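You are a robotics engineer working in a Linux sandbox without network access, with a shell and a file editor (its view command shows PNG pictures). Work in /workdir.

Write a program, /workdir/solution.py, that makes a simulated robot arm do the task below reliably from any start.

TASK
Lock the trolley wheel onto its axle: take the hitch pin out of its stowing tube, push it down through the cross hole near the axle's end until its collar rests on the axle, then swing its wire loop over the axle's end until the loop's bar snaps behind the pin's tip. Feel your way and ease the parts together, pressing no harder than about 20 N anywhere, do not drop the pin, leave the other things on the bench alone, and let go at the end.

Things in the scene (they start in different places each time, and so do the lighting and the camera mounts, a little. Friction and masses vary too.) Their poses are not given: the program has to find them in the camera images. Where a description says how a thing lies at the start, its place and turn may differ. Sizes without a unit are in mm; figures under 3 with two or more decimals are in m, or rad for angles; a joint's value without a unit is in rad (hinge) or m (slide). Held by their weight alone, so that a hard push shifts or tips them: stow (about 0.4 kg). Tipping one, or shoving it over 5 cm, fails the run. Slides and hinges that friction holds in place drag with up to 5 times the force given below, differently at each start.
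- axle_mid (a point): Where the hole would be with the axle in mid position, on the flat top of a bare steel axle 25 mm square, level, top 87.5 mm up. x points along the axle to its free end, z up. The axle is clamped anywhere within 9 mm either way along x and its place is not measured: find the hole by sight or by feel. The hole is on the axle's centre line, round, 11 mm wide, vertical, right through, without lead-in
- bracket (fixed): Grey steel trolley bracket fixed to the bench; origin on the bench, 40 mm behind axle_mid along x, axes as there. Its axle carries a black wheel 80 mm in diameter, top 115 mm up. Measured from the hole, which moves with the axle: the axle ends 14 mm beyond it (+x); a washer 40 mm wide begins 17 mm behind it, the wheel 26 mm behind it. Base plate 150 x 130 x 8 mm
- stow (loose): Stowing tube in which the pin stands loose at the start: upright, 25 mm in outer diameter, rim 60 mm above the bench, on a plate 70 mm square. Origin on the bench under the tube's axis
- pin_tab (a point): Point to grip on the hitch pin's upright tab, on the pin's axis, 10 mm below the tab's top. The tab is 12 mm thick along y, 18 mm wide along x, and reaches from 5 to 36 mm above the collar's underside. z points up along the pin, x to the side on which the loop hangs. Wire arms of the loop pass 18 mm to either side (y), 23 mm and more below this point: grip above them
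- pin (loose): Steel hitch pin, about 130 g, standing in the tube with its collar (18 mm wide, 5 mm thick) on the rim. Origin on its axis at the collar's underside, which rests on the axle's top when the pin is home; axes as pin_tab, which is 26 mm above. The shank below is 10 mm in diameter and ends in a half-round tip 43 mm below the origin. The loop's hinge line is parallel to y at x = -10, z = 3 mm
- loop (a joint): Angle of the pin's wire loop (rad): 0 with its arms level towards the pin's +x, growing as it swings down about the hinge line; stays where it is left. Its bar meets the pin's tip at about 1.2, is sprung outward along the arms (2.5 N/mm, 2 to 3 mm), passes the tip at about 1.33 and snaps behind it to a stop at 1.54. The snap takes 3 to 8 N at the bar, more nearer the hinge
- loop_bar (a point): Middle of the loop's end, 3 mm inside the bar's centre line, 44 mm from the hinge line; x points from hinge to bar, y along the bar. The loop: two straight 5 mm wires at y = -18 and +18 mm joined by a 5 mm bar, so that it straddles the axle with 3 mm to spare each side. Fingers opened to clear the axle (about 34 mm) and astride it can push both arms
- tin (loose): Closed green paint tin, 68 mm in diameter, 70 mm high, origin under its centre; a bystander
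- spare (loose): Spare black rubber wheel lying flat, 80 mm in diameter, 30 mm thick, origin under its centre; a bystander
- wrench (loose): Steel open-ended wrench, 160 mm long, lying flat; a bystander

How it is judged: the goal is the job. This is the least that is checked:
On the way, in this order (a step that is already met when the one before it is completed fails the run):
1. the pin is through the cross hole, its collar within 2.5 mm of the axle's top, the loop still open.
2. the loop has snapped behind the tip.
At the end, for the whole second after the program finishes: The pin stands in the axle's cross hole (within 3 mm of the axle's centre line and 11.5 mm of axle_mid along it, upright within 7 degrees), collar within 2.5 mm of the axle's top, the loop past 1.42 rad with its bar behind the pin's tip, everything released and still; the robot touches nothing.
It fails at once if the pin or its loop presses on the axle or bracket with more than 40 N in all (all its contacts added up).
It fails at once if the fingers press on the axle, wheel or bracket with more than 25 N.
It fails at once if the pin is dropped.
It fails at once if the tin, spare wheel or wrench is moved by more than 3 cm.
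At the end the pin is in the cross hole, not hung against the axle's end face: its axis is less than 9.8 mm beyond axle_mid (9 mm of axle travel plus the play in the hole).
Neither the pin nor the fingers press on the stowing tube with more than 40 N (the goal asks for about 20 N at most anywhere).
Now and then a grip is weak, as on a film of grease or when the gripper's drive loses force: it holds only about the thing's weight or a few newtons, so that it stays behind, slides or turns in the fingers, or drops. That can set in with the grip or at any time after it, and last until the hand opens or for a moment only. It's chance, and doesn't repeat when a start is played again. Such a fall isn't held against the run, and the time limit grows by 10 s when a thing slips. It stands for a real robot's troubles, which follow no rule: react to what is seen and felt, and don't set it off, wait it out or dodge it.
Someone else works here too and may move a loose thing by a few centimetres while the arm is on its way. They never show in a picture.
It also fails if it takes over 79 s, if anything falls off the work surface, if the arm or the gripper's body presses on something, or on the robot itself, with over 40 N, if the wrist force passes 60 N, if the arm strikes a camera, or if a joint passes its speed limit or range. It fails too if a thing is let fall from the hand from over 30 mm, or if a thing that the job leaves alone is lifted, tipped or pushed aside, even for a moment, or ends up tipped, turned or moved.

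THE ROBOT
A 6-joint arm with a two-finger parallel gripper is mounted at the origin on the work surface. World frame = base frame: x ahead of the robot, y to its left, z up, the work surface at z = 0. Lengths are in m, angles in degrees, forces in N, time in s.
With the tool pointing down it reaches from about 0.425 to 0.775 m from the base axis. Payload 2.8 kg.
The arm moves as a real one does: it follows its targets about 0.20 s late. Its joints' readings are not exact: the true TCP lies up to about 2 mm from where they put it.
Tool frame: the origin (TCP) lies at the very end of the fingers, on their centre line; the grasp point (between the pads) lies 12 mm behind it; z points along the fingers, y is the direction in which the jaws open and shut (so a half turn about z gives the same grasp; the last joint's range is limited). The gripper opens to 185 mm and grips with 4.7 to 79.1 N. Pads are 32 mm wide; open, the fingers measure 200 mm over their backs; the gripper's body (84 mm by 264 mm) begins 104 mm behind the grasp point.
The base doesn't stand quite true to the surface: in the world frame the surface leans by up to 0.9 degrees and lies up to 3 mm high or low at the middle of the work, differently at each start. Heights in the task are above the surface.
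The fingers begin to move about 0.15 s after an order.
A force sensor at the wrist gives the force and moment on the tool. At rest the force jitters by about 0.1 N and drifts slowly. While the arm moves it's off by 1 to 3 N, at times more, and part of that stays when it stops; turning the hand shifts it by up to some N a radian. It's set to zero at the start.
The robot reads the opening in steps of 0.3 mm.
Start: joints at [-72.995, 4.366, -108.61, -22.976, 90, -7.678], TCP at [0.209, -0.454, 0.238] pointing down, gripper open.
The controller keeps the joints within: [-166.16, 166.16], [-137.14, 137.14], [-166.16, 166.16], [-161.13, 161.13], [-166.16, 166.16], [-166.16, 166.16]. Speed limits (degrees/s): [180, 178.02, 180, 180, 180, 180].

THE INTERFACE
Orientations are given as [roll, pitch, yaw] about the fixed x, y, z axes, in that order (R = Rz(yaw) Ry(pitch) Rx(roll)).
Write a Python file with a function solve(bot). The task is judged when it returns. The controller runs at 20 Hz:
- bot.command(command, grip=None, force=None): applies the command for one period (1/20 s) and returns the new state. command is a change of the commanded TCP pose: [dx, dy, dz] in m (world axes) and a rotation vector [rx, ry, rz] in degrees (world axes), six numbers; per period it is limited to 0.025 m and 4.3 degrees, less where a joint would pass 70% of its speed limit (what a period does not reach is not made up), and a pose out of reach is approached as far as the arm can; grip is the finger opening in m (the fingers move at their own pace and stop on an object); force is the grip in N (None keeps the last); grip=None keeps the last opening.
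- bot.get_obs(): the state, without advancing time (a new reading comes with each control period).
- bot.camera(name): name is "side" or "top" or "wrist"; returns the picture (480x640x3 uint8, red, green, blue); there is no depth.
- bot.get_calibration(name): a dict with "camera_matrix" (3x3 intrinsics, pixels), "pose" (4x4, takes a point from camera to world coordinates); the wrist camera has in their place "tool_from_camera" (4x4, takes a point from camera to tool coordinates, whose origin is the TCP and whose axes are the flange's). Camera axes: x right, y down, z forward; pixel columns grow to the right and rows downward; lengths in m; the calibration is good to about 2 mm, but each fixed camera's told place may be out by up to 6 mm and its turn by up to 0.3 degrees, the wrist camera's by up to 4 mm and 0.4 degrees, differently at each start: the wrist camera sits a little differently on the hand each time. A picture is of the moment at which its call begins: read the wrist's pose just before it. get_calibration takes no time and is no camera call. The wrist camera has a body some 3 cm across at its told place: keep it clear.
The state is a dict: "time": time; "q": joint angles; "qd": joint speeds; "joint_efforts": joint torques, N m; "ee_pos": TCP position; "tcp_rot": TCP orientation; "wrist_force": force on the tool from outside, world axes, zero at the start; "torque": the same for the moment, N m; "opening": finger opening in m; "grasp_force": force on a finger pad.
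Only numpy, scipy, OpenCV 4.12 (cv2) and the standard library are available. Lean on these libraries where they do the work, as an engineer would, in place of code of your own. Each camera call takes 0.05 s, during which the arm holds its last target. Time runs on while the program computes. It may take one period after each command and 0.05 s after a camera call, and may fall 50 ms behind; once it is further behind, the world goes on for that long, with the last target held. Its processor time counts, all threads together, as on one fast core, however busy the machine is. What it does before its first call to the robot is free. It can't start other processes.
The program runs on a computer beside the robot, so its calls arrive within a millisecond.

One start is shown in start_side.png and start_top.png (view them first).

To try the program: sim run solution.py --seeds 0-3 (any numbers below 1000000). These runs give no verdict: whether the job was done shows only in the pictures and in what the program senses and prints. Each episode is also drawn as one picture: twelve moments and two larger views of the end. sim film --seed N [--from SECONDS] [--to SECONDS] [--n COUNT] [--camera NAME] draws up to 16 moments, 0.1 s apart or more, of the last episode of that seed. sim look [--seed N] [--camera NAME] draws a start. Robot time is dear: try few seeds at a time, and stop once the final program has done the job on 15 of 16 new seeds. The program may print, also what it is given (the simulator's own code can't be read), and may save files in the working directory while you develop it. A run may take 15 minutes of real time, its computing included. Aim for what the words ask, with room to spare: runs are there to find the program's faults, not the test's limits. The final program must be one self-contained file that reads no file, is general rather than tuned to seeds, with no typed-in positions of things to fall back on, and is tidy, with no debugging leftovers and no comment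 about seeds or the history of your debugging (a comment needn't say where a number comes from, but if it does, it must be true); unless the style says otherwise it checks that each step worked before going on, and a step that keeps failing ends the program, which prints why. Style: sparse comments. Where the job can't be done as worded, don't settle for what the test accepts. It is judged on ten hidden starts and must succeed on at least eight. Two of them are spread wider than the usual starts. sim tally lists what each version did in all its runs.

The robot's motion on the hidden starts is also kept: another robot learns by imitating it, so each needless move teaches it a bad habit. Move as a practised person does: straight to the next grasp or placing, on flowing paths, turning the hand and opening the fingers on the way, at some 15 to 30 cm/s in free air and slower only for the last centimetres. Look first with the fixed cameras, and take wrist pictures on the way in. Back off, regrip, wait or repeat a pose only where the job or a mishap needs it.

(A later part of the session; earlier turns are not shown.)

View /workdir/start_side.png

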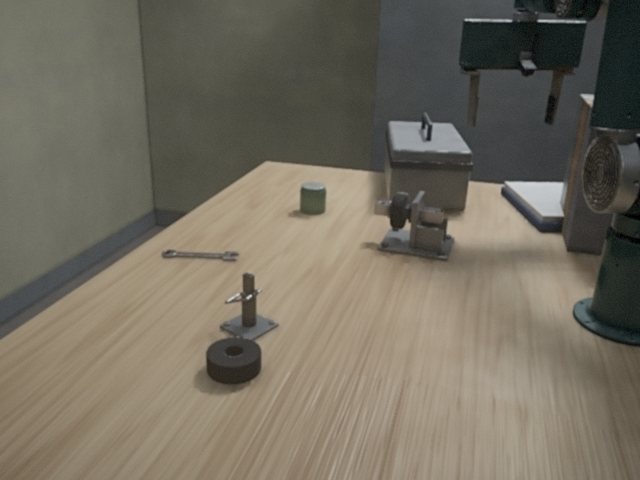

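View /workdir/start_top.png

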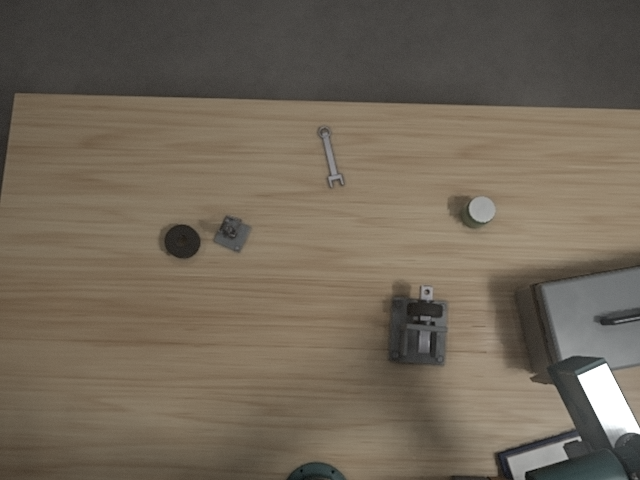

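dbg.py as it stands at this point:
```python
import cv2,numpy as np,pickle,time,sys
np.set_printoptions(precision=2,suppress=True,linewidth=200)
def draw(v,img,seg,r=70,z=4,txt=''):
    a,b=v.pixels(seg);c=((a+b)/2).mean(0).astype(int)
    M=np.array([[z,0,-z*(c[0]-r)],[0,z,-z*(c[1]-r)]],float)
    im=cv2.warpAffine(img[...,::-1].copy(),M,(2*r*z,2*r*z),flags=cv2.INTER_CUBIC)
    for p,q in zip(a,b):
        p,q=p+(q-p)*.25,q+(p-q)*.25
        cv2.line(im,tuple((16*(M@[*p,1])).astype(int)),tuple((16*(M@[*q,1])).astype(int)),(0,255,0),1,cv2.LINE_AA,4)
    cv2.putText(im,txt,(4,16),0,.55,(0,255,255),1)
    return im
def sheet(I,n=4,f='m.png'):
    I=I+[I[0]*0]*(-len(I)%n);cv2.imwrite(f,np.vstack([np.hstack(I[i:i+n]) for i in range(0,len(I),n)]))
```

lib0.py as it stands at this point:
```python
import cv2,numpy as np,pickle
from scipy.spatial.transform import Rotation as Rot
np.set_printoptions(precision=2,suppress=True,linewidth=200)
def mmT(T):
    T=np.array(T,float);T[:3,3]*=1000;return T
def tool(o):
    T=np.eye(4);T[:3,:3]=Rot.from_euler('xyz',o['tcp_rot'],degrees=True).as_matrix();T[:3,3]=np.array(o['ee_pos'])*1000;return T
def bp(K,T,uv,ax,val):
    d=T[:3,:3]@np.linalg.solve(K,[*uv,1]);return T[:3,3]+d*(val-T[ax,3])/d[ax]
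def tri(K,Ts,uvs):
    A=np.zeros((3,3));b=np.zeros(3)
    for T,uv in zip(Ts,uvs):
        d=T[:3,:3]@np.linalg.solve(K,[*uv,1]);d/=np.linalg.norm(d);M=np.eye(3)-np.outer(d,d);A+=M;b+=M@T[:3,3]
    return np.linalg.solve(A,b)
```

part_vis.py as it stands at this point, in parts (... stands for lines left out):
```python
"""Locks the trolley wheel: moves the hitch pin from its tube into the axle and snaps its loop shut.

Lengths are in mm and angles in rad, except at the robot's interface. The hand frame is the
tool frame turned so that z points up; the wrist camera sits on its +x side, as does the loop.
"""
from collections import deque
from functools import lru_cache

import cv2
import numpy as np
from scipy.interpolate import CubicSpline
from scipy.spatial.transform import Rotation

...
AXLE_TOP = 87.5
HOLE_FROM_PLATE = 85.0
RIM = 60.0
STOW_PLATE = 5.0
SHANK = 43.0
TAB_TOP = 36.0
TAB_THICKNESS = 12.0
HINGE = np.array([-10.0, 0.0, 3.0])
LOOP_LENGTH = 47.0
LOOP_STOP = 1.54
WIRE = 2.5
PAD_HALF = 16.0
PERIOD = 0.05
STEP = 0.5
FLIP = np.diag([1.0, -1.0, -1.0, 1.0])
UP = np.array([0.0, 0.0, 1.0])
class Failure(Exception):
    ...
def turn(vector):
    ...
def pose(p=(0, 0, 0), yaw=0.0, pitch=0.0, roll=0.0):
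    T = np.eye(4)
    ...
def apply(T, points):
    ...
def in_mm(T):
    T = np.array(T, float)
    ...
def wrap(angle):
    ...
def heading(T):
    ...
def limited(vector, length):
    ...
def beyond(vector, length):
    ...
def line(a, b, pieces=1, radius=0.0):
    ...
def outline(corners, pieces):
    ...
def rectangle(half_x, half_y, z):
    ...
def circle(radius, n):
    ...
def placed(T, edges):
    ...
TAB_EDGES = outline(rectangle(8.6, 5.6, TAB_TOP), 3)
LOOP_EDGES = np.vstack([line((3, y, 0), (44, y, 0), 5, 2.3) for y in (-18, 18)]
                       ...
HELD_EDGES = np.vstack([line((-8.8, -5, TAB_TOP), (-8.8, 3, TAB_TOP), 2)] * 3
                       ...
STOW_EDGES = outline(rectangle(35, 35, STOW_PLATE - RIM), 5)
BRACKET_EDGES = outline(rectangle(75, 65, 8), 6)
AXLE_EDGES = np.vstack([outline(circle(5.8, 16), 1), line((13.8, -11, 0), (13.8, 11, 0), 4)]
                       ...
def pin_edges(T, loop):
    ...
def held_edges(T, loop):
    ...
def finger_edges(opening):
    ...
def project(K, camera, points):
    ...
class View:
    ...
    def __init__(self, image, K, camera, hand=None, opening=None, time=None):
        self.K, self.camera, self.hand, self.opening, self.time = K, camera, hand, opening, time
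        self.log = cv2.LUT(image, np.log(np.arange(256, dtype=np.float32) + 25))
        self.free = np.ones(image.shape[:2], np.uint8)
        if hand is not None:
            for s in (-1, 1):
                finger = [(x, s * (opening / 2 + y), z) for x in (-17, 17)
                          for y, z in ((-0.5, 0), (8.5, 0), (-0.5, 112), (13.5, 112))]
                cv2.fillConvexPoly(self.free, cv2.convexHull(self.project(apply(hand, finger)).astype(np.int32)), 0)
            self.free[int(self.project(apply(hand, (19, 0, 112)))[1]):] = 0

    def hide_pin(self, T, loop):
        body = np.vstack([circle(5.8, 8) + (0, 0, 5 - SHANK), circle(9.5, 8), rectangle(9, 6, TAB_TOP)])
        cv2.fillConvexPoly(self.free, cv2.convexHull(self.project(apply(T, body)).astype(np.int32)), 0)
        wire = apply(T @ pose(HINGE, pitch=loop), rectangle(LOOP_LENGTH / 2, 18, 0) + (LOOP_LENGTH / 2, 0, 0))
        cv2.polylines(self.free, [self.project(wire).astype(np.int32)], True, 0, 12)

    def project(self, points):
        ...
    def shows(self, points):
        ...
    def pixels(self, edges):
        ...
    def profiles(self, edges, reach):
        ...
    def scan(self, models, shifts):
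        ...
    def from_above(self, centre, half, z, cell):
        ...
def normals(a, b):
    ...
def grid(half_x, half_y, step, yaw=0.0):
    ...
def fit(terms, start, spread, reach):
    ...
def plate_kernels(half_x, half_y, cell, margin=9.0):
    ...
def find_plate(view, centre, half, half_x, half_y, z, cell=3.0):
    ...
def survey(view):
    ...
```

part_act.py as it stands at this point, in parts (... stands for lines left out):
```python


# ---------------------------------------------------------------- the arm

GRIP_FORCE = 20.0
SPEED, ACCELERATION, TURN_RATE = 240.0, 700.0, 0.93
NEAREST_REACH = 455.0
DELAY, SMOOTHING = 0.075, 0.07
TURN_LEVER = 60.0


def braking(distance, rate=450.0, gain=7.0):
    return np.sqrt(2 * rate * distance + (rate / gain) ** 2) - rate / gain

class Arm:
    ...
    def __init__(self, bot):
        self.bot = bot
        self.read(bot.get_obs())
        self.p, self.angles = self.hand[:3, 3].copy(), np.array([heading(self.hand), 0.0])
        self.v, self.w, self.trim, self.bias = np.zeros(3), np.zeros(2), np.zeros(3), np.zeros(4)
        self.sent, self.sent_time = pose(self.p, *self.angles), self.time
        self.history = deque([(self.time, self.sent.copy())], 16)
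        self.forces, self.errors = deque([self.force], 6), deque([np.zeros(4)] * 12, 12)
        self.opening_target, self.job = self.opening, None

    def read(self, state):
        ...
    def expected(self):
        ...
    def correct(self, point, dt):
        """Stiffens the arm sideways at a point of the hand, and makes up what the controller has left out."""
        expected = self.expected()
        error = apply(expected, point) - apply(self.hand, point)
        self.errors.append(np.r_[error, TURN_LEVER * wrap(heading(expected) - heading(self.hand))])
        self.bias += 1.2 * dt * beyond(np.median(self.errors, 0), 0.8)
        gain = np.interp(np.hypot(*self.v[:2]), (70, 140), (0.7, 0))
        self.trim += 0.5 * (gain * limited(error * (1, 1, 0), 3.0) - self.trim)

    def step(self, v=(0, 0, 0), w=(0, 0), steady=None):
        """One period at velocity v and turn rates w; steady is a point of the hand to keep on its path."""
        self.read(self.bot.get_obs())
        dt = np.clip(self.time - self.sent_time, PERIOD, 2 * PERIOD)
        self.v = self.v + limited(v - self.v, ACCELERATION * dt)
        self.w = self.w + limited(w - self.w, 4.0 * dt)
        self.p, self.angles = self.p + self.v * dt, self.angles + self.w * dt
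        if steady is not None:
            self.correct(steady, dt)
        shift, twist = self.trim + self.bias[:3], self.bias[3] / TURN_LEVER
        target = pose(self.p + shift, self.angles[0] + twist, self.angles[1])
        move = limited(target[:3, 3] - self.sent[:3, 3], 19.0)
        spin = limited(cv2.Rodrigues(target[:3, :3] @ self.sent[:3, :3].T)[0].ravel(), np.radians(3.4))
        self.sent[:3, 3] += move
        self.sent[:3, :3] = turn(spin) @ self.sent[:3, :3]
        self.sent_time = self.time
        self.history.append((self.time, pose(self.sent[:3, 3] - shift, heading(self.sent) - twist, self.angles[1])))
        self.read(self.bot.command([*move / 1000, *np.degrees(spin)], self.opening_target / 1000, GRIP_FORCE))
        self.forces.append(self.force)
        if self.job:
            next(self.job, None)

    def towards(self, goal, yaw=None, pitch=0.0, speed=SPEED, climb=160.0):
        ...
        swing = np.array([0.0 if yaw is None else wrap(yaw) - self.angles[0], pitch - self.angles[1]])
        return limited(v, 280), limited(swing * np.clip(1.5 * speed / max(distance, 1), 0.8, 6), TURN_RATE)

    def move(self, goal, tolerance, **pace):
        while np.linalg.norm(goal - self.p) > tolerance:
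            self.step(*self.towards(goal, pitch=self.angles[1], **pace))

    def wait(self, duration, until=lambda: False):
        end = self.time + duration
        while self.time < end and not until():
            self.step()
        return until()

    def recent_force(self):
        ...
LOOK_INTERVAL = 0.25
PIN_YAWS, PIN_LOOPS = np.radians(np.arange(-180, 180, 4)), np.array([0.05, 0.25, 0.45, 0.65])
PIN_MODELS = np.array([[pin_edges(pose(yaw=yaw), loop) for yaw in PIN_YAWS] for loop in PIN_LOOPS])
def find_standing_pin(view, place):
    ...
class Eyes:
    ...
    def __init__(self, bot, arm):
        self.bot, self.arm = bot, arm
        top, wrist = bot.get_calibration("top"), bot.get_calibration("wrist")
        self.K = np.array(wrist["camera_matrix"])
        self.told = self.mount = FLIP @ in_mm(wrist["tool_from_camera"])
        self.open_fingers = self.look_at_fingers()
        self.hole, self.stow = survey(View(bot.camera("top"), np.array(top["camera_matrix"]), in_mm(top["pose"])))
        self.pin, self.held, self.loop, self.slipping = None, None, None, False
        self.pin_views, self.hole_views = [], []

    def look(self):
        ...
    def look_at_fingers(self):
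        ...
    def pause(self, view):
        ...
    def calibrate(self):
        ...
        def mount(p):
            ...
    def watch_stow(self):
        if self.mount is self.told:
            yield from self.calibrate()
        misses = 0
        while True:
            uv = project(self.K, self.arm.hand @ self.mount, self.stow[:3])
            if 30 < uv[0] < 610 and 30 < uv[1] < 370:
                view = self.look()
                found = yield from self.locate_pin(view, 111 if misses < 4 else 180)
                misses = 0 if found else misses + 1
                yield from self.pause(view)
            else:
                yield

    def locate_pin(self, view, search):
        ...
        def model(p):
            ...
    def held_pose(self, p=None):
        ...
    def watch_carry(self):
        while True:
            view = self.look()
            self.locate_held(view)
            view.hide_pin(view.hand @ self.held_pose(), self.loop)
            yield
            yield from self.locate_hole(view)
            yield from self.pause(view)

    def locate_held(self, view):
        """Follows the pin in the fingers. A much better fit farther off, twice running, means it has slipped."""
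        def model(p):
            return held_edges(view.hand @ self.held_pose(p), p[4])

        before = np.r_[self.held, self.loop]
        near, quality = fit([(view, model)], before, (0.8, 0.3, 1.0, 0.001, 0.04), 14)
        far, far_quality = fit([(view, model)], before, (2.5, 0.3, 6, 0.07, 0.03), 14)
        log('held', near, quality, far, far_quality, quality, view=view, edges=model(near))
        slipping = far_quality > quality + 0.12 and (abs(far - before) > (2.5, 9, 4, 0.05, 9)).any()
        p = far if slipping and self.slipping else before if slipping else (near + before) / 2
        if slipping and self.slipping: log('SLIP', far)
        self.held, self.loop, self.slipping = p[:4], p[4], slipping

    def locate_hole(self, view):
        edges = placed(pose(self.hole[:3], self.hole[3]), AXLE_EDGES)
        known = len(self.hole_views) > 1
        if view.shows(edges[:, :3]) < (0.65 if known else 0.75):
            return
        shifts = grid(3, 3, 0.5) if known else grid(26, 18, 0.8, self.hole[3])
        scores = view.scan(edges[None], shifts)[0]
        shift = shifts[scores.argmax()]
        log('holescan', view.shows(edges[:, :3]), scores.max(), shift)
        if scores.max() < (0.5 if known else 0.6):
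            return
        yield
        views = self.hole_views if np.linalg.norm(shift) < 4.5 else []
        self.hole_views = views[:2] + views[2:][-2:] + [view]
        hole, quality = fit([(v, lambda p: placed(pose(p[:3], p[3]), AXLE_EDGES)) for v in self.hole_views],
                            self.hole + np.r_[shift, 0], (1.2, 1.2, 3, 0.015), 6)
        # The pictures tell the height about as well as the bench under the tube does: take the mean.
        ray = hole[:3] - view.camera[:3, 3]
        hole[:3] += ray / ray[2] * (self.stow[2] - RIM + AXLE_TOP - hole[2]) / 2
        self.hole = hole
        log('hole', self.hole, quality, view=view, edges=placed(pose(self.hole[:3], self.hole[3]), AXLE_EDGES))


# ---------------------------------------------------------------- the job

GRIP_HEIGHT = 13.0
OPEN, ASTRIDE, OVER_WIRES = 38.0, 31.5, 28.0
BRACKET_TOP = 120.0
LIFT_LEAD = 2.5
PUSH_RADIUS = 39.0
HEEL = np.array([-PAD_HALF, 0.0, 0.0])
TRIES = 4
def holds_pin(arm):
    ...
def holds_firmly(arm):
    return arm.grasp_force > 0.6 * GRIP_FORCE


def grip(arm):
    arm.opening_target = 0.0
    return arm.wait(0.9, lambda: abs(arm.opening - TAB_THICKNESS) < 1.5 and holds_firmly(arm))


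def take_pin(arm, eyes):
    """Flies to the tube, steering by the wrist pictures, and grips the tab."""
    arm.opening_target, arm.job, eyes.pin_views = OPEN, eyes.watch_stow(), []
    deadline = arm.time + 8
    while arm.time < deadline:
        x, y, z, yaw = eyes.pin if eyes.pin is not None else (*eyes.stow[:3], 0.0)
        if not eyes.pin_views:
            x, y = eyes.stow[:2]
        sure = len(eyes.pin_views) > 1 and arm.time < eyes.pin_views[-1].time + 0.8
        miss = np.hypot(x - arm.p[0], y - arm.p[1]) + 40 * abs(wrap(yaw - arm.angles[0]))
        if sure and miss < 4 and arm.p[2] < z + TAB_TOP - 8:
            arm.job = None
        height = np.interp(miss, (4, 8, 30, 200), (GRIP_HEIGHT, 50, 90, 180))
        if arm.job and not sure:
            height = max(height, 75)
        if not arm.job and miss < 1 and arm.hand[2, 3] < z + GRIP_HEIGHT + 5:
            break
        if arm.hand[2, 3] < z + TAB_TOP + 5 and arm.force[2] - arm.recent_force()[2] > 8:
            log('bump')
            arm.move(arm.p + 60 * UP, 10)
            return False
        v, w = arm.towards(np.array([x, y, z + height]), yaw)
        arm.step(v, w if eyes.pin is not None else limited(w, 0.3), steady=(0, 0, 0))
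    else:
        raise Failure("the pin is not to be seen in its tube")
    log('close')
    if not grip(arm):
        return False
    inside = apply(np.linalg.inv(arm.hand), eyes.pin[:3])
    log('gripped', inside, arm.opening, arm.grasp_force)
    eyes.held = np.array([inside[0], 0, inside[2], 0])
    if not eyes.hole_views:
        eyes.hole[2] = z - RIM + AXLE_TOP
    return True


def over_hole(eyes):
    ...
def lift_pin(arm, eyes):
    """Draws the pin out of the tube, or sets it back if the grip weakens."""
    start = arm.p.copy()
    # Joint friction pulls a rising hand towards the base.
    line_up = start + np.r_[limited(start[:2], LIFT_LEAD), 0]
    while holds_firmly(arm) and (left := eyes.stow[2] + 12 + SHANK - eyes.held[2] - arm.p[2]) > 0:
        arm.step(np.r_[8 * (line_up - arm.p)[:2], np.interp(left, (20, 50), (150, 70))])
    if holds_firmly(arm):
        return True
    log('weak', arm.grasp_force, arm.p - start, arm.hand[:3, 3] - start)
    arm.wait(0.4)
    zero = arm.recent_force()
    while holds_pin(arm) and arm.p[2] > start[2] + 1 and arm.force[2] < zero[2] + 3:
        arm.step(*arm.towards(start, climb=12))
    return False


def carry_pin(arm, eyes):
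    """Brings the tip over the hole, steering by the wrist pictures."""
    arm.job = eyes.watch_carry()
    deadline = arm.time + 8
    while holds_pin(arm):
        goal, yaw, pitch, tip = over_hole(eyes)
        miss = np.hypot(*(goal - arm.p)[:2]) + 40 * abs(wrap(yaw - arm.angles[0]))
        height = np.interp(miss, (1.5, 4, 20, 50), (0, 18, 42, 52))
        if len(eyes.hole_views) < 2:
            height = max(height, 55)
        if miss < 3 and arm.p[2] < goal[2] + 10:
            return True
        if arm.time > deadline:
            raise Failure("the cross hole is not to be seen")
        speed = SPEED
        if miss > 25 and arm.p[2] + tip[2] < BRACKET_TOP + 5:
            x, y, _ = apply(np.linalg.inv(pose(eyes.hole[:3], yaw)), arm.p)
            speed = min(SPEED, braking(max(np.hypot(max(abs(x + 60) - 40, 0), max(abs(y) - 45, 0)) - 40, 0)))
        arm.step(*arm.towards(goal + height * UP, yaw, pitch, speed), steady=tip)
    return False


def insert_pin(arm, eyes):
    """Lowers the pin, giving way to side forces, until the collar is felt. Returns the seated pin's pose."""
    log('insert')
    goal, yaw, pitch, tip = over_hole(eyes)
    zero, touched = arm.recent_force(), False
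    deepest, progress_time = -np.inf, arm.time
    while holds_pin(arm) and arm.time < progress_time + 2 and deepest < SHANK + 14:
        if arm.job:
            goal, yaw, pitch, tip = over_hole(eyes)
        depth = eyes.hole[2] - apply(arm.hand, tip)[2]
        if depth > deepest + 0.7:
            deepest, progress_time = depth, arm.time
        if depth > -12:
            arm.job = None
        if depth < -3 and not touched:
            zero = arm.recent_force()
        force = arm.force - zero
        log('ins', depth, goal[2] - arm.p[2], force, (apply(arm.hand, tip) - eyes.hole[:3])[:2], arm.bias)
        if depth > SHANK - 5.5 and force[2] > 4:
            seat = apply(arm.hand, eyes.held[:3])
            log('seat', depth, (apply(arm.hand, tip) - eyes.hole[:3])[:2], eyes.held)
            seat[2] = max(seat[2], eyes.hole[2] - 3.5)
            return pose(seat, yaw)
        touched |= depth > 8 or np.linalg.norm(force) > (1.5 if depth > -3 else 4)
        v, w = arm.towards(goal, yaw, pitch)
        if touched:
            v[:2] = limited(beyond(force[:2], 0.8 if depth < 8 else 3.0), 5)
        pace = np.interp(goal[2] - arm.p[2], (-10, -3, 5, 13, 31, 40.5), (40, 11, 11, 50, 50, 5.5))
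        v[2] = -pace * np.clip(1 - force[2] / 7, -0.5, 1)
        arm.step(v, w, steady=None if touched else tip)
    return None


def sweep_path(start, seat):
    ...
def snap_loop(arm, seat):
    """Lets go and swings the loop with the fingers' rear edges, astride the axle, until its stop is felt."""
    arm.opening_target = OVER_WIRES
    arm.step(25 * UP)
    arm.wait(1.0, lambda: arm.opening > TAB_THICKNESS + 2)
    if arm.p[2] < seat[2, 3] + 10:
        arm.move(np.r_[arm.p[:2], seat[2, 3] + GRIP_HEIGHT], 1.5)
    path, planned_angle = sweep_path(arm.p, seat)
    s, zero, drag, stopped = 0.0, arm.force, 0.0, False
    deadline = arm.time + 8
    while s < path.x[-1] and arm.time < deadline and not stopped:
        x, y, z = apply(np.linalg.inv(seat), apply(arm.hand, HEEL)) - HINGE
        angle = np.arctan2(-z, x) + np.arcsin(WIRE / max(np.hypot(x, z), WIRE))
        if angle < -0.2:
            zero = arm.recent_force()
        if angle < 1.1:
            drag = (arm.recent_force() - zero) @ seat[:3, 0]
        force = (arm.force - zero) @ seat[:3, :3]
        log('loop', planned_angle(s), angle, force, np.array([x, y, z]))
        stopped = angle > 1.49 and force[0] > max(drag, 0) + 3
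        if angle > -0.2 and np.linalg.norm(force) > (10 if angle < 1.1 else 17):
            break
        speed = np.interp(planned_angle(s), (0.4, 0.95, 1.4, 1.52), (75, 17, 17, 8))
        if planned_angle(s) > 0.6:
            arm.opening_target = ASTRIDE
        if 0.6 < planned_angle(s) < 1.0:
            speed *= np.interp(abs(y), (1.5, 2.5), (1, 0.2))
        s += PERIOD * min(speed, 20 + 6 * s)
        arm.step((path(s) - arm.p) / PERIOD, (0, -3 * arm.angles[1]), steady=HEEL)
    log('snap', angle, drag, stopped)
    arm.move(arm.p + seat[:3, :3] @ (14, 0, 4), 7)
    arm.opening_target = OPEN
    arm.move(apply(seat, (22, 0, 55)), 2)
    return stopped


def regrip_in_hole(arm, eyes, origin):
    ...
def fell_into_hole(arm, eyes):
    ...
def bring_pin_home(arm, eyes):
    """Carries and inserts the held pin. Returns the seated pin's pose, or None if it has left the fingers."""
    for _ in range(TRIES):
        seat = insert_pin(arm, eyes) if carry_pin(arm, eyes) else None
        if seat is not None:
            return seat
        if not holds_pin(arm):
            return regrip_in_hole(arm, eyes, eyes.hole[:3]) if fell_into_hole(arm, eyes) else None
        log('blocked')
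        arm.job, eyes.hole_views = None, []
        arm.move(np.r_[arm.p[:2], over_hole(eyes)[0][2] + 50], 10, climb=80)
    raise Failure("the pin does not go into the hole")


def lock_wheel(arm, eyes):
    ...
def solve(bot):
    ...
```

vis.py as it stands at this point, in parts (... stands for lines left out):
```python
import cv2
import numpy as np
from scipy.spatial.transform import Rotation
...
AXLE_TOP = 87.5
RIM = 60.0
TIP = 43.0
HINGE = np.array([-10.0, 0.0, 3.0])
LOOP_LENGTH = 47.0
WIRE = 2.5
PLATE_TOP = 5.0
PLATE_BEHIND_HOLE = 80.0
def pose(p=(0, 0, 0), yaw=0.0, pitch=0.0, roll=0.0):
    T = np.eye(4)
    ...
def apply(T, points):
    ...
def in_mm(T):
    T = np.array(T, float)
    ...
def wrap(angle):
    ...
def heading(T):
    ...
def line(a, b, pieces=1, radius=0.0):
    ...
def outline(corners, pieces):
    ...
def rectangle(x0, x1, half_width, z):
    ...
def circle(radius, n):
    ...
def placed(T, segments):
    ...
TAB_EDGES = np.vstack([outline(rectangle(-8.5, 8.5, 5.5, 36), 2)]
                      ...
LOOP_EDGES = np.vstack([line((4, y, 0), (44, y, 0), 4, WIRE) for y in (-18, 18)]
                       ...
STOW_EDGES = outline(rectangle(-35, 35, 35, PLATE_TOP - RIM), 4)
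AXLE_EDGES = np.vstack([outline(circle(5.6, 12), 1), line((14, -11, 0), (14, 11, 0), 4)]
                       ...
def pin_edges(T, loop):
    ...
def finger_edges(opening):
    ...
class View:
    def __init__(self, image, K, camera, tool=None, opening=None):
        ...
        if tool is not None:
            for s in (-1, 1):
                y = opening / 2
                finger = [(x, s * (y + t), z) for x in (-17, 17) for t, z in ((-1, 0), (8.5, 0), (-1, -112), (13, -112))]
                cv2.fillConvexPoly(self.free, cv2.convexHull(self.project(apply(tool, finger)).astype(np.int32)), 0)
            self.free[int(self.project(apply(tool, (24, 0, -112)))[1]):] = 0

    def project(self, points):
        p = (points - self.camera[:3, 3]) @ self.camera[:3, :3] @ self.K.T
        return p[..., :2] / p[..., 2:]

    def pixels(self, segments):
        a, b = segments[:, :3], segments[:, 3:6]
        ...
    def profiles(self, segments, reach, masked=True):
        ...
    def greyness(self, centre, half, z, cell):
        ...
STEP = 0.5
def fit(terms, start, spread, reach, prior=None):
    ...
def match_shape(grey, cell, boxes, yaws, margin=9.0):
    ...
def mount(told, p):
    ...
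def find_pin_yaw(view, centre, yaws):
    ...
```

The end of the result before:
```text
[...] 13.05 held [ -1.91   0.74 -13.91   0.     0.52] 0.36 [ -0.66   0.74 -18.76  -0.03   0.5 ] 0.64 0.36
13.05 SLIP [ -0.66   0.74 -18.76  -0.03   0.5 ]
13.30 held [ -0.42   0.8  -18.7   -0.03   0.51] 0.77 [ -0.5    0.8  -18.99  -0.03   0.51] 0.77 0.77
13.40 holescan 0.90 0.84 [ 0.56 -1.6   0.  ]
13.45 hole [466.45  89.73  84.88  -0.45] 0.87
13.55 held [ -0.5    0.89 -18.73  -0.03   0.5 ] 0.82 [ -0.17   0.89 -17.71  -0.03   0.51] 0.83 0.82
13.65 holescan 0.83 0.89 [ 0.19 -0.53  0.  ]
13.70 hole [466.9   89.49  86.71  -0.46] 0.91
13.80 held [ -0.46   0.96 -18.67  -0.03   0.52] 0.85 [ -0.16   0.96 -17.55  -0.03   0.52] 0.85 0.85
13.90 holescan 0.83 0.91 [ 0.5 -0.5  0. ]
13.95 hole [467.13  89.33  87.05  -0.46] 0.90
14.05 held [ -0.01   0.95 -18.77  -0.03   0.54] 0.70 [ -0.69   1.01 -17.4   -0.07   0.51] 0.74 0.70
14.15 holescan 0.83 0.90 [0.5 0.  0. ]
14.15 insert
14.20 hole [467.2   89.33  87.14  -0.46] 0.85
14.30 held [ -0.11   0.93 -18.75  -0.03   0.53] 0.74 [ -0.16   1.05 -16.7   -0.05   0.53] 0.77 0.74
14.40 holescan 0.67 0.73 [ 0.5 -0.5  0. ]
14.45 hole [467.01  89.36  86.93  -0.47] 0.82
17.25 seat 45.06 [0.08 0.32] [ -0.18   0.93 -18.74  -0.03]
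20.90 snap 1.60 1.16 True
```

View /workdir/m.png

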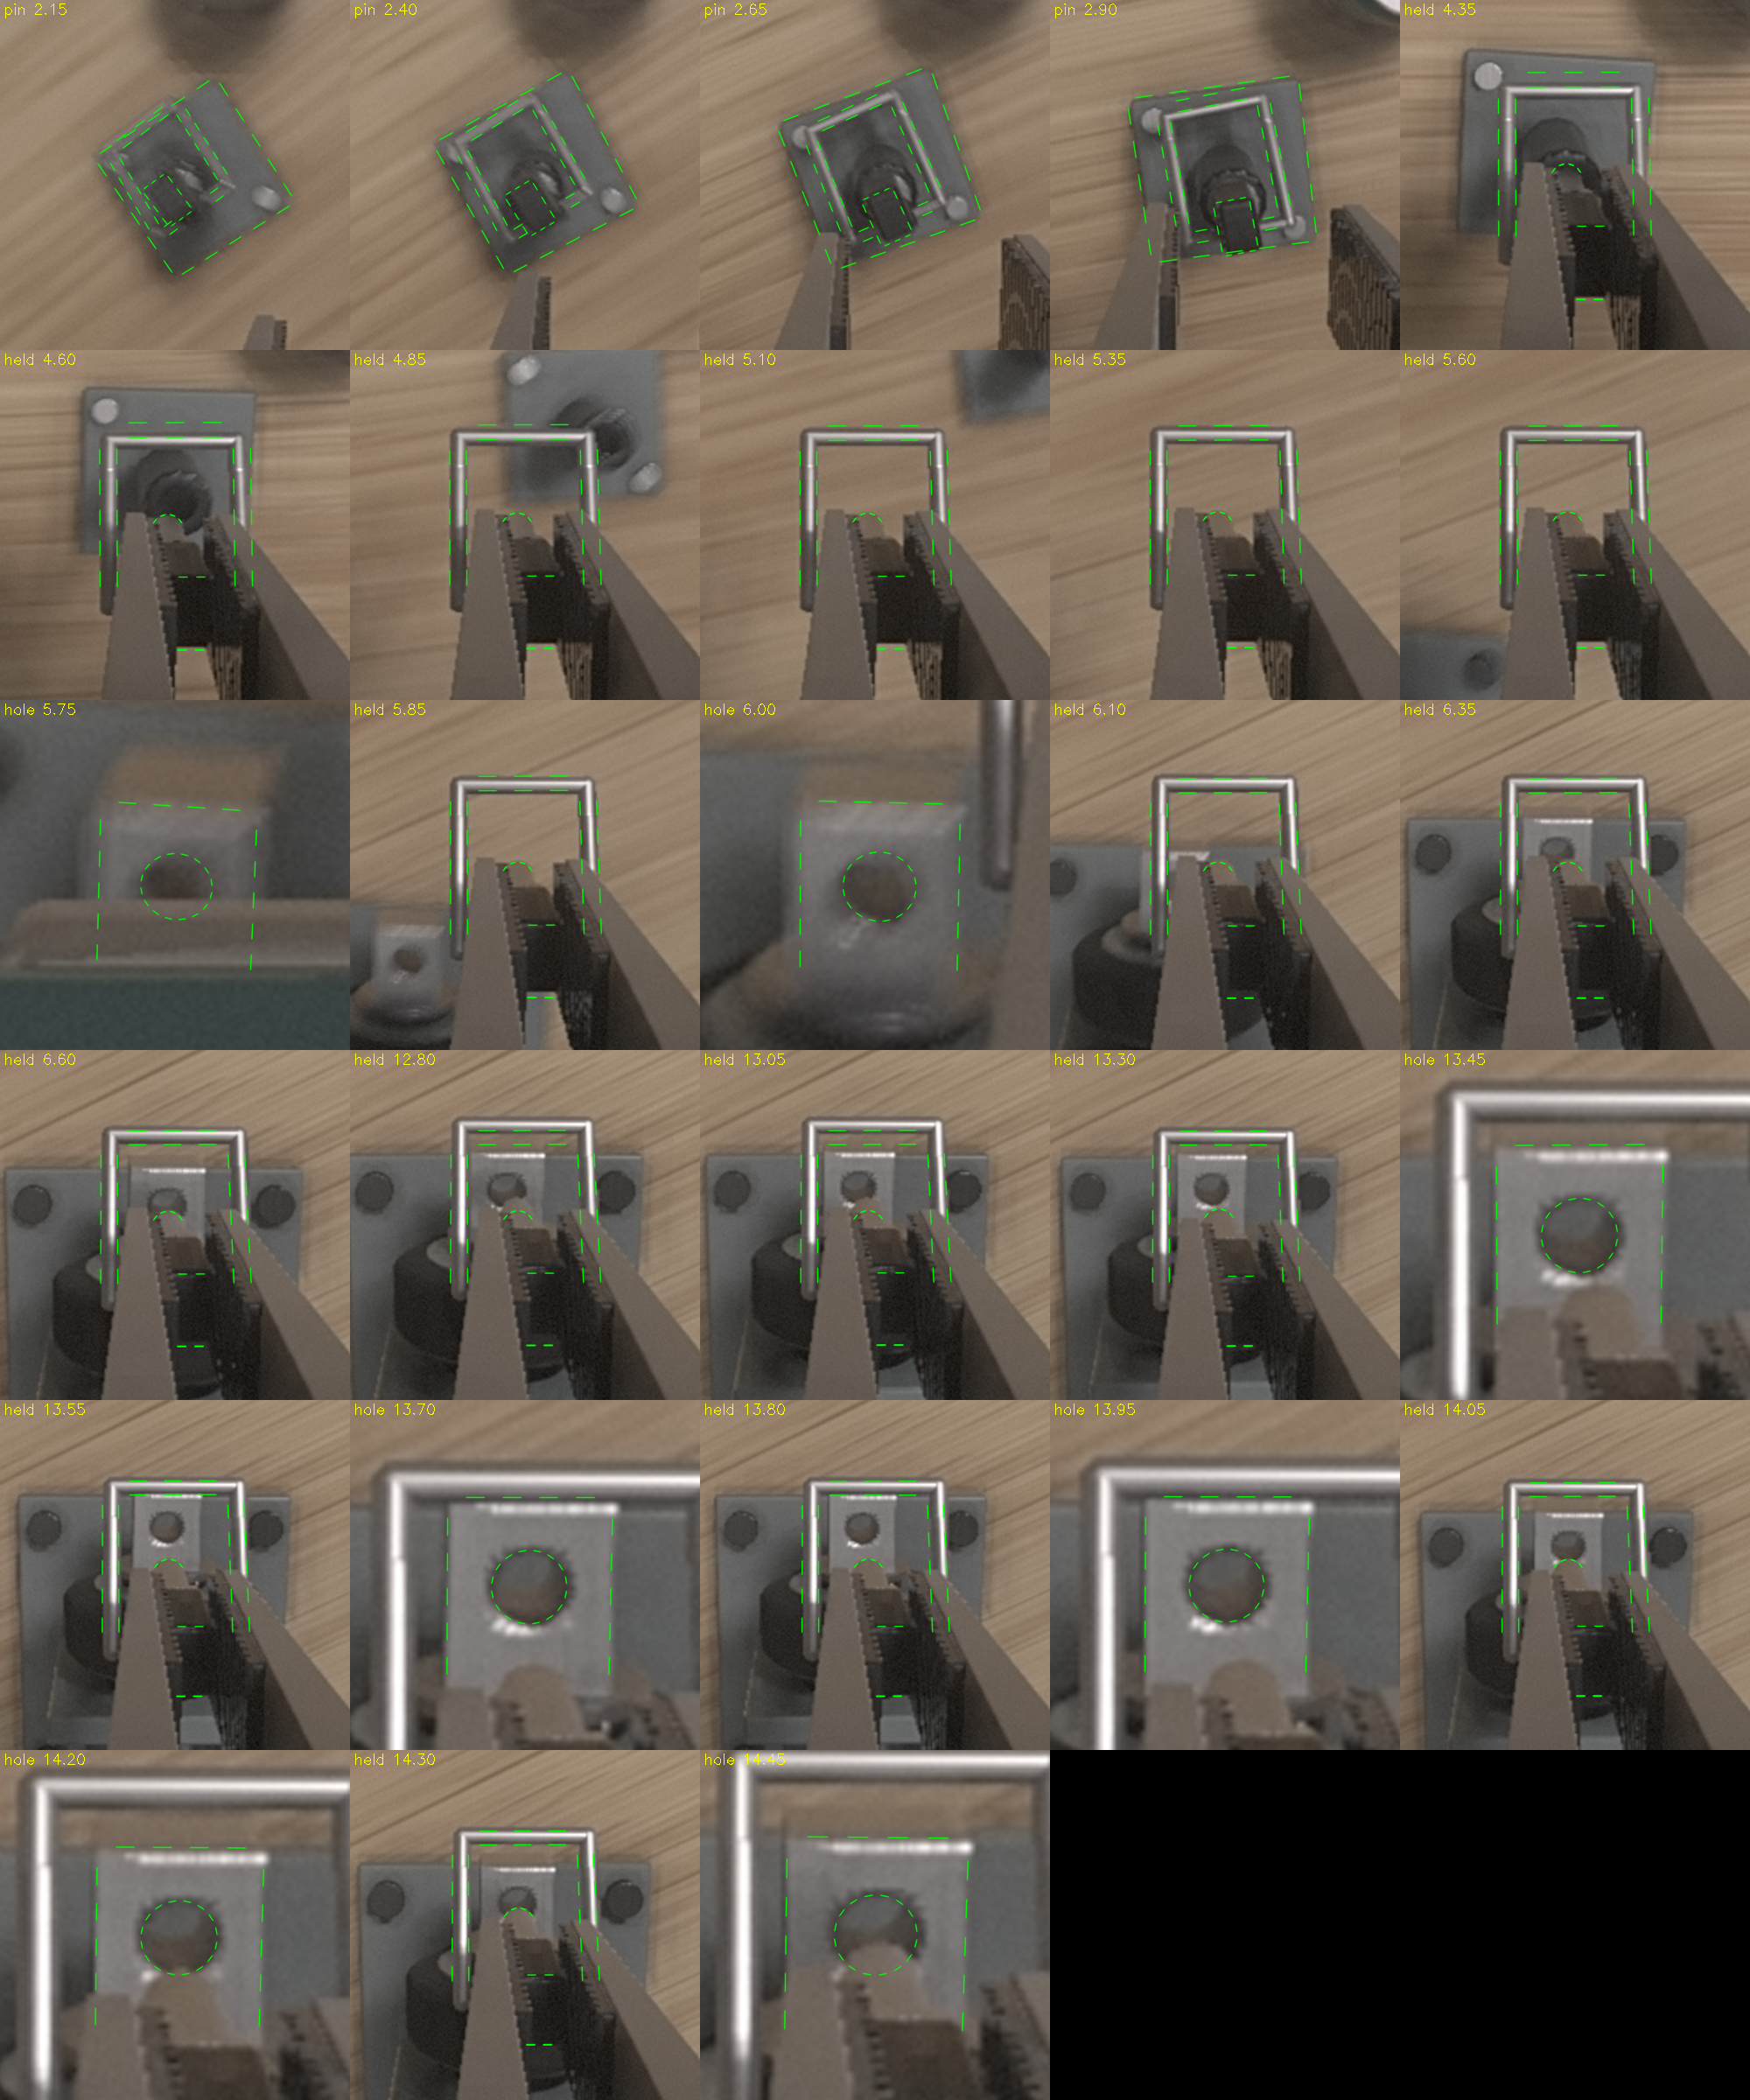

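```bash
cd /workdir; cat > ed.py <<'E'
class F:
    def __init__(s,f): s.f=f;s.s=open(f).read()
    def rep(s,a,b):
        assert a in s.s,a
        s.s=s.s.replace(a,b)
    def between(s,a,b,new):
        i=s.s.index(a);j=s.s.index(b,i);s.s=s.s[:i]+new+s.s[j:]
    def save(s): open(s.f,'w').write(s.s)
E
python3 - <<'E'
from ed import F
v=F('part_vis.py');v.rep("(19, 0, 112)","(22, 0, 112)");v.save()
f=F('part_act.py');rep,between=f.rep,f.between
rep("GRIP_FORCE = 20.0","FIRM_GRIP, LIGHT_GRIP = 20.0, 12.0")
rep("0.075, 0.07","0.087, 0.068")
rep("        self.opening_target, self.job = self.opening, None\n","        self.speeds = deque([0.0], 16)\n        self.opening_target, self.squeeze, self.job = self.opening, FIRM_GRIP, None\n")
rep("self.opening_target / 1000, GRIP_FORCE))","self.opening_target / 1000, self.squeeze))")
rep("beyond(np.median(self.errors, 0), 0.8)","beyond(np.median(self.errors, 0), np.interp(max(self.speeds), (15, 60), (1, 6)))")
rep("        if steady is not None:\n","        self.speeds.append(np.linalg.norm(self.v))\n        if steady is not None:\n")
rep("    def wait(self","""    def halt_vertically(self):
        \"\"\"Takes back the lead that the target has over the lagging hand.\"\"\"
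        self.p[2], self.v[2] = self.hand[2, 3], 0.0

    def wait(self""")
rep("""        self.pin, self.held, self.loop, self.slipping = None, None, None, False
        self.pin_views, self.hole_views = [], []
""","""        self.pin, self.held, self.loop = None, None, None
        self.pin_views, self.held_views, self.hole_views = [], [], []
        self.suspect, self.slipped, self.hole_sure = False, False, False
""")
rep("""            view = self.look()
            self.locate_held(view)
            view.hide_pin(view.hand @ self.held_pose(), self.loop)
            yield
            yield from self.locate_hole(view)
""","""            view, speed = self.look(), self.arm.speeds[-4]
            yield from self.locate_held(view)
            yield from self.locate_hole(view.without_pin(view.hand @ self.held_pose(), self.loop), speed < 130)
""")
rep("self.speeds = deque([0.0], 16)","self.speeds = deque([0.0] * 16, 16)")
between("    def locate_held(","    def locate_hole(",'''    def locate_held(self, view):
        """Follows the pin in the fingers. A much better fit farther off, twice running, means it has slipped."""
        def terms(views):
            return [(v, lambda p, v=v: held_edges(v.hand @ self.held_pose(p), p[4])) for v in views]

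        before = np.r_[self.held, self.loop]
        _, quality = fit(terms([view]), before, (0.8, 0.3, 1.0, 0.001, 0.1), 14)
        far, far_quality = fit(terms([view]), before, (2.5, 0.3, 6, 0.07, 0.05), 14)
        log('held', _, quality, far, far_quality, quality, view=view, edges=held_edges(view.hand @ self.held_pose(), self.loop))
        odd = far_quality > quality + 0.1 and (abs(far - before) > (2.5, 9, 4, 0.05, 9)).any()
        yield
        if odd and self.suspect:
            log('SLIP', far)
            self.held, self.loop, self.held_views, self.slipped = far[:4], far[4], [view], True
        elif not odd:
            self.held_views = self.held_views[-3:] + [view]
            p, _ = fit(terms(self.held_views), before, (1, 0.3, 1.2, 0.01 if self.slipped else 0.001, 0.08), 9)
            self.held, self.loop = p[:4], p[4]
            yield
        self.suspect = odd

''')
between("    def locate_hole(","# ---------------------------------------------------------------- the job",'''    def locate_hole(self, view, sharp):
        def model(p):
            return placed(pose(p[:3], p[3]), AXLE_EDGES)

        edges, known = model(self.hole), len(self.hole_views) > 1
        if view.shows(edges[:, :3]) < (0.65 if known else 0.75):
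            return
        shifts = grid(5, 5, 0.5) if known else grid(26, 18, 0.8, self.hole[3])
        scores = view.scan(edges[None], shifts)[0]
        shift = shifts[scores.argmax()]
        log('holescan', view.shows(edges[:, :3]), scores.max(), shift)
        if scores.max() < (0.5 if known else 0.6):
            if sharp and not self.hole_sure:
                self.hole_views = []
            return
        yield
        views = self.hole_views if np.linalg.norm(shift) < 4.5 else []
        self.hole_views = views[:2] + views[2:][-2:] + [view]
        hole, _ = fit([(v, model) for v in self.hole_views], self.hole + np.r_[shift, 0], (1.2, 1.2, 3, 0.015), 6)
        # The pictures tell the height about as well as the bench under the tube does: take the mean.
        ray = hole[:3] - view.camera[:3, 3]
        hole[:3] += ray / ray[2] * (self.stow[2] - RIM + AXLE_TOP - hole[2]) / 2
        self.hole, quality = fit([(view, model)], hole, (0.7, 0.7, 0.01, 0.003), 4)
        self.hole_sure = sharp and len(self.hole_views) > 1
        log('hole', self.hole, quality, view=view, edges=model(self.hole))


''')
rep("    return arm.grasp_force > 0.6 * GRIP_FORCE","    return arm.grasp_force > 0.75 * arm.squeeze")
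rep("""    arm.opening_target = 0.0
""","""    arm.opening_target, arm.squeeze = 0.0, FIRM_GRIP
""")
rep("""    deadline = arm.time + 8
    while arm.time < deadline:
        x, y, z, yaw""","""    begun = arm.time
    while arm.time < begun + 8:
        x, y, z, yaw""")
rep("            height = max(height, 75)","            height = max(height, min(75, arm.p[2] - z) if arm.time < begun + 0.8 else 75)")
rep("        if sure and miss < 4 and","        if sure and miss < 4 and")
rep("""    eyes.held = np.array([inside[0], 0, inside[2], 0])
""","""    eyes.held, eyes.held_views, eyes.slipped = np.array([inside[0], 0, inside[2], 0]), [], False
""")
rep("""            arm.move(arm.p + 60 * UP, 10)
""","""            arm.halt_vertically()
            arm.move(arm.p + 60 * UP, 10)
""")
rep("""    arm.wait(0.4)
    zero = arm.recent_force()
    while holds_pin(arm) and arm.p[2] > start[2] + 1 and arm.force[2] < zero[2] + 3:
        arm.step(*arm.towards(start, climb=12))
    return False
""","""    arm.halt_vertically()
    arm.wait(0.35)
    zero = arm.recent_force()
    while holds_pin(arm) and arm.p[2] > start[2] + 1 and arm.force[2] < zero[2] + 3:
        arm.step(*arm.towards(start, climb=12))
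    arm.halt_vertically()
    arm.opening_target = OPEN
    arm.wait(0.6, lambda: arm.opening > OPEN - 5)
    return False
""")
rep("""        if len(eyes.hole_views) < 2:
            height = max(height, 55)
""","""        if not eyes.hole_sure or eyes.suspect:
            height = max(height, 46)
        if not holds_firmly(arm):
            eyes.slipped, eyes.suspect = True, True
""")
rep("""        if miss < 3 and arm.p[2] < goal[2] + 10:""","""        if miss < 3 and height < 18 and arm.p[2] < goal[2] + 10:""")
rep("""        if not eyes.hole_sure or eyes.suspect:
            height = max(height, 46)
        if not holds_firmly(arm):
            eyes.slipped, eyes.suspect = True, True
""","""        if holds_firmly(arm) != firm:
            firm, eyes.slipped, eyes.suspect = not firm, True, True
        if not eyes.hole_sure or eyes.suspect:
            height = max(height, 46)
""")
rep("""    deadline = arm.time + 8
    while holds_pin(arm):""","""    deadline, firm = arm.time + 10, holds_firmly(arm)
    while holds_pin(arm):""")
rep("""        if depth > SHANK - 5.5 and force[2] > 4:
            seat = apply(arm.hand, eyes.held[:3])""","""        eyes.slipped |= not holds_firmly(arm)
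        if depth > 8:
            arm.squeeze = LIGHT_GRIP
        if force[2] > 4 and depth > SHANK - 5.5 or force[2] > 7 and depth > 15:
            arm.halt_vertically()
            seat = apply(arm.hand, eyes.held[:3])""")
rep("seat[2] = max(seat[2], eyes.hole[2] - 3.5)","seat[2] = eyes.hole[2] + np.clip(seat[2] - eyes.hole[2], -3, 3)")
rep("""        v[2] = -pace * np.clip(1 - force[2] / 7, -0.5, 1)""","""        v[2] = -min(pace, 10 if eyes.slipped else pace) * np.clip(1 - force[2] / 9, -0.5, 1)
        if force[2] > 12:
            arm.halt_vertically()""")
rep("(40, 11, 11, 50, 50, 5.5)","(40, 11, 11, 45, 45, 5.5)")
rep("""    arm.step(25 * UP)
    arm.wait(1.0, lambda: arm.opening > TAB_THICKNESS + 2)
    if arm.p[2] < seat[2, 3] + 10:""","""    arm.wait(1.0, lambda: arm.opening > TAB_THICKNESS + 2)
    if not 10 < arm.p[2] - seat[2, 3] < 19:""")
rep("        arm.job, eyes.hole_views = None, []\n","        arm.job, arm.squeeze, eyes.hole_views, eyes.hole_sure, eyes.suspect = None, FIRM_GRIP, [], False, True\n")
f.save()
v=F('part_vis.py')
v.between("    def hide_pin(","    def project(self",'''    def without_pin(self, T, loop):
        view = copy(self)
        view.free = self.free.copy()
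        body = np.vstack([circle(5.8, 8) + (0, 0, 5 - SHANK), circle(9.5, 8), rectangle(9, 6, TAB_TOP)])
        cv2.fillConvexPoly(view.free, cv2.convexHull(self.project(apply(T, body)).astype(np.int32)), 0)
        wire = apply(T @ pose(HINGE, pitch=loop), rectangle(LOOP_LENGTH / 2, 18, 0) + (LOOP_LENGTH / 2, 0, 0))
        cv2.polylines(view.free, [self.project(wire).astype(np.int32)], True, 0, 12)
        return view

''')
v.rep("from functools","from copy import copy\nfrom functools");v.save()
E
cat > replay.py <<'E'
from dbg import *
from lib0 import tool
G={};exec(open('part_vis.py').read()+open('part_act.py').read(),G);ev=[]
G['log']=lambda n,*a,**k:ev.append((n,a))
View,Eyes,FLIP,apply,pose=[G[k] for k in 'View Eyes FLIP apply pose'.split()]
R=[]
for n in sys.argv[1:]:
    D=pickle.load(open('d/r%s.pkl'%n,'rb'));ev.clear()
    L={l[1]:l for l in D['log']};e=Eyes.__new__(Eyes);pin=L['pin'][2][0];g=L['gripped'][2][0];tg=L['gripped'][0]
    e.hole=L['survey'][2][0].copy();e.hole[2]=pin[2]+27.5;e.stow=pin[:4];e.held=np.array([g[0],0,g[2],0]);e.loop=pin[4]
    e.held_views,e.hole_views,e.suspect,e.slipped,e.hole_sure=[],[],False,False,False
    ts=np.array([o['time'] for o in D['states']]);P=np.array([o['ee_pos'] for o in D['states']])*1e3;sp=np.linalg.norm(np.gradient(P,ts,axis=0),axis=1);tm=0;su=''
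    for l in D['log']:
        if l[1]=='held' and l[0]>tg+.55:
            im,K,cam,_=l[3];s=[p[1] for p in D['pics'] if p[2] is im][0];v=View(im,K,cam,tool(s)@FLIP,s['opening']*1e3)
            for gen in (lambda:e.locate_held(v),lambda:e.locate_hole(v.without_pin(v.hand@e.held_pose(),e.loop),np.interp(s['time'],ts,sp)<130)):
                t=time.time()
                for _ in gen(): tm=max(tm,time.time()-t);t=time.time()
                tm=max(tm,time.time()-t)
            su+='S' if e.suspect else 'H' if e.hole_sure else '.'
    H=tool(D['states'][np.argmin(abs(ts-L['seat'][0]+.15))])@FLIP;H2=tool(D['states'][np.argmin(abs(ts-L['seat'][0]))])@FLIP
    err=(apply(H,apply(e.held_pose(),(0,0,-10)))-e.hole[:3])@pose(yaw=e.hole[3])[:3,:3];err[2]=apply(H2,e.held[:3])[2]-e.hole[2]
    R.append(err);print(n,err,e.held,'%.2f'%e.loop,su,[a for k,a in ev if k=='SLIP'],'%.0f ms'%(tm*1e3))
print(np.mean(R,0),np.std(R,0))
E
python3 replay.py 4 5 6 7 8 9 10 11 12 13 14 15 16 17 18 19 20 21
```

```text
4 [-0.16  0.19  0.49] [  0.35   0.27 -14.18   0.  ] 0.47 .....HHH [] 32 ms
5 [-0.35  0.03 -2.  ] [  0.25   0.13 -14.79   0.  ] 0.40 .......... [] 27 ms
6 [ 0.23 -0.11 -0.56] [ -0.5    0.23 -12.4    0.  ] 0.48 .......HHH [] 23 ms
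7 [ 0.89 -0.22  2.53] [  1.94   0.2  -10.    -0.  ] 0.40 ........HH [] 27 ms
8 [-0.11 -0.26  0.35] [ -0.06   0.11 -13.93   0.  ] 0.08 .......HHH [] 35 ms
9 [-0.4  -0.61 -2.12] [ -1.24   0.08 -15.11   0.  ] 0.49 ....HHHH [] 23 ms
10 [ 0.3  -0.33  0.1 ] [ -0.18   0.28 -14.62   0.  ] 0.40 .......HHH [] 22 ms
11 [-0.55 -0.55 -2.85] [ -1.63  -0.49 -16.24   0.  ] 0.32 ........HHH [] 23 ms
12 [0.35 0.76 3.99] [  0.38   0.33 -14.27  -0.  ] 0.24 ..........HH [] 25 ms
13 [-0.44  0.51 -1.72] [  0.69   0.07 -12.25  -0.  ] 0.21 .......HHHH [] 24 ms
14 [0.62 0.54 2.3 ] [  0.46   0.57 -14.53  -0.  ] 0.40 ......HH.. [] 23 ms
15 [1.34 0.88 1.22] [  0.82  -0.16 -13.16   0.  ] 0.36 .........HHH [] 27 ms
16 [-0.15  0.48  2.22] [  0.63   0.29 -13.11  -0.  ] 0.52 ........HHHH [] 25 ms
17 [ 0.7  -0.4   1.05] [  1.36   0.17 -13.76  -0.  ] 0.48 ....... [] 21 ms
18 [0.58 0.84 0.34] [  0.56   0.02 -11.93   0.  ] 0.35 ..........HHH [] 25 ms
19 [0.5  0.83 1.16] [ -1.21   0.67 -12.44   0.  ] 0.37 .......HHHH [] 21 ms
20 [1.67 0.26 1.21] [  1.99   0.94 -14.77  -0.  ] 0.59 ..........SHHHHHH [] 26 ms
21 [-0.53 -0.64 -3.98] [ -0.53  -0.47 -17.55   0.  ] 0.24 ......HHH [] 26 ms
[0.25 0.12 0.21] [0.63 0.52 2.02]
```

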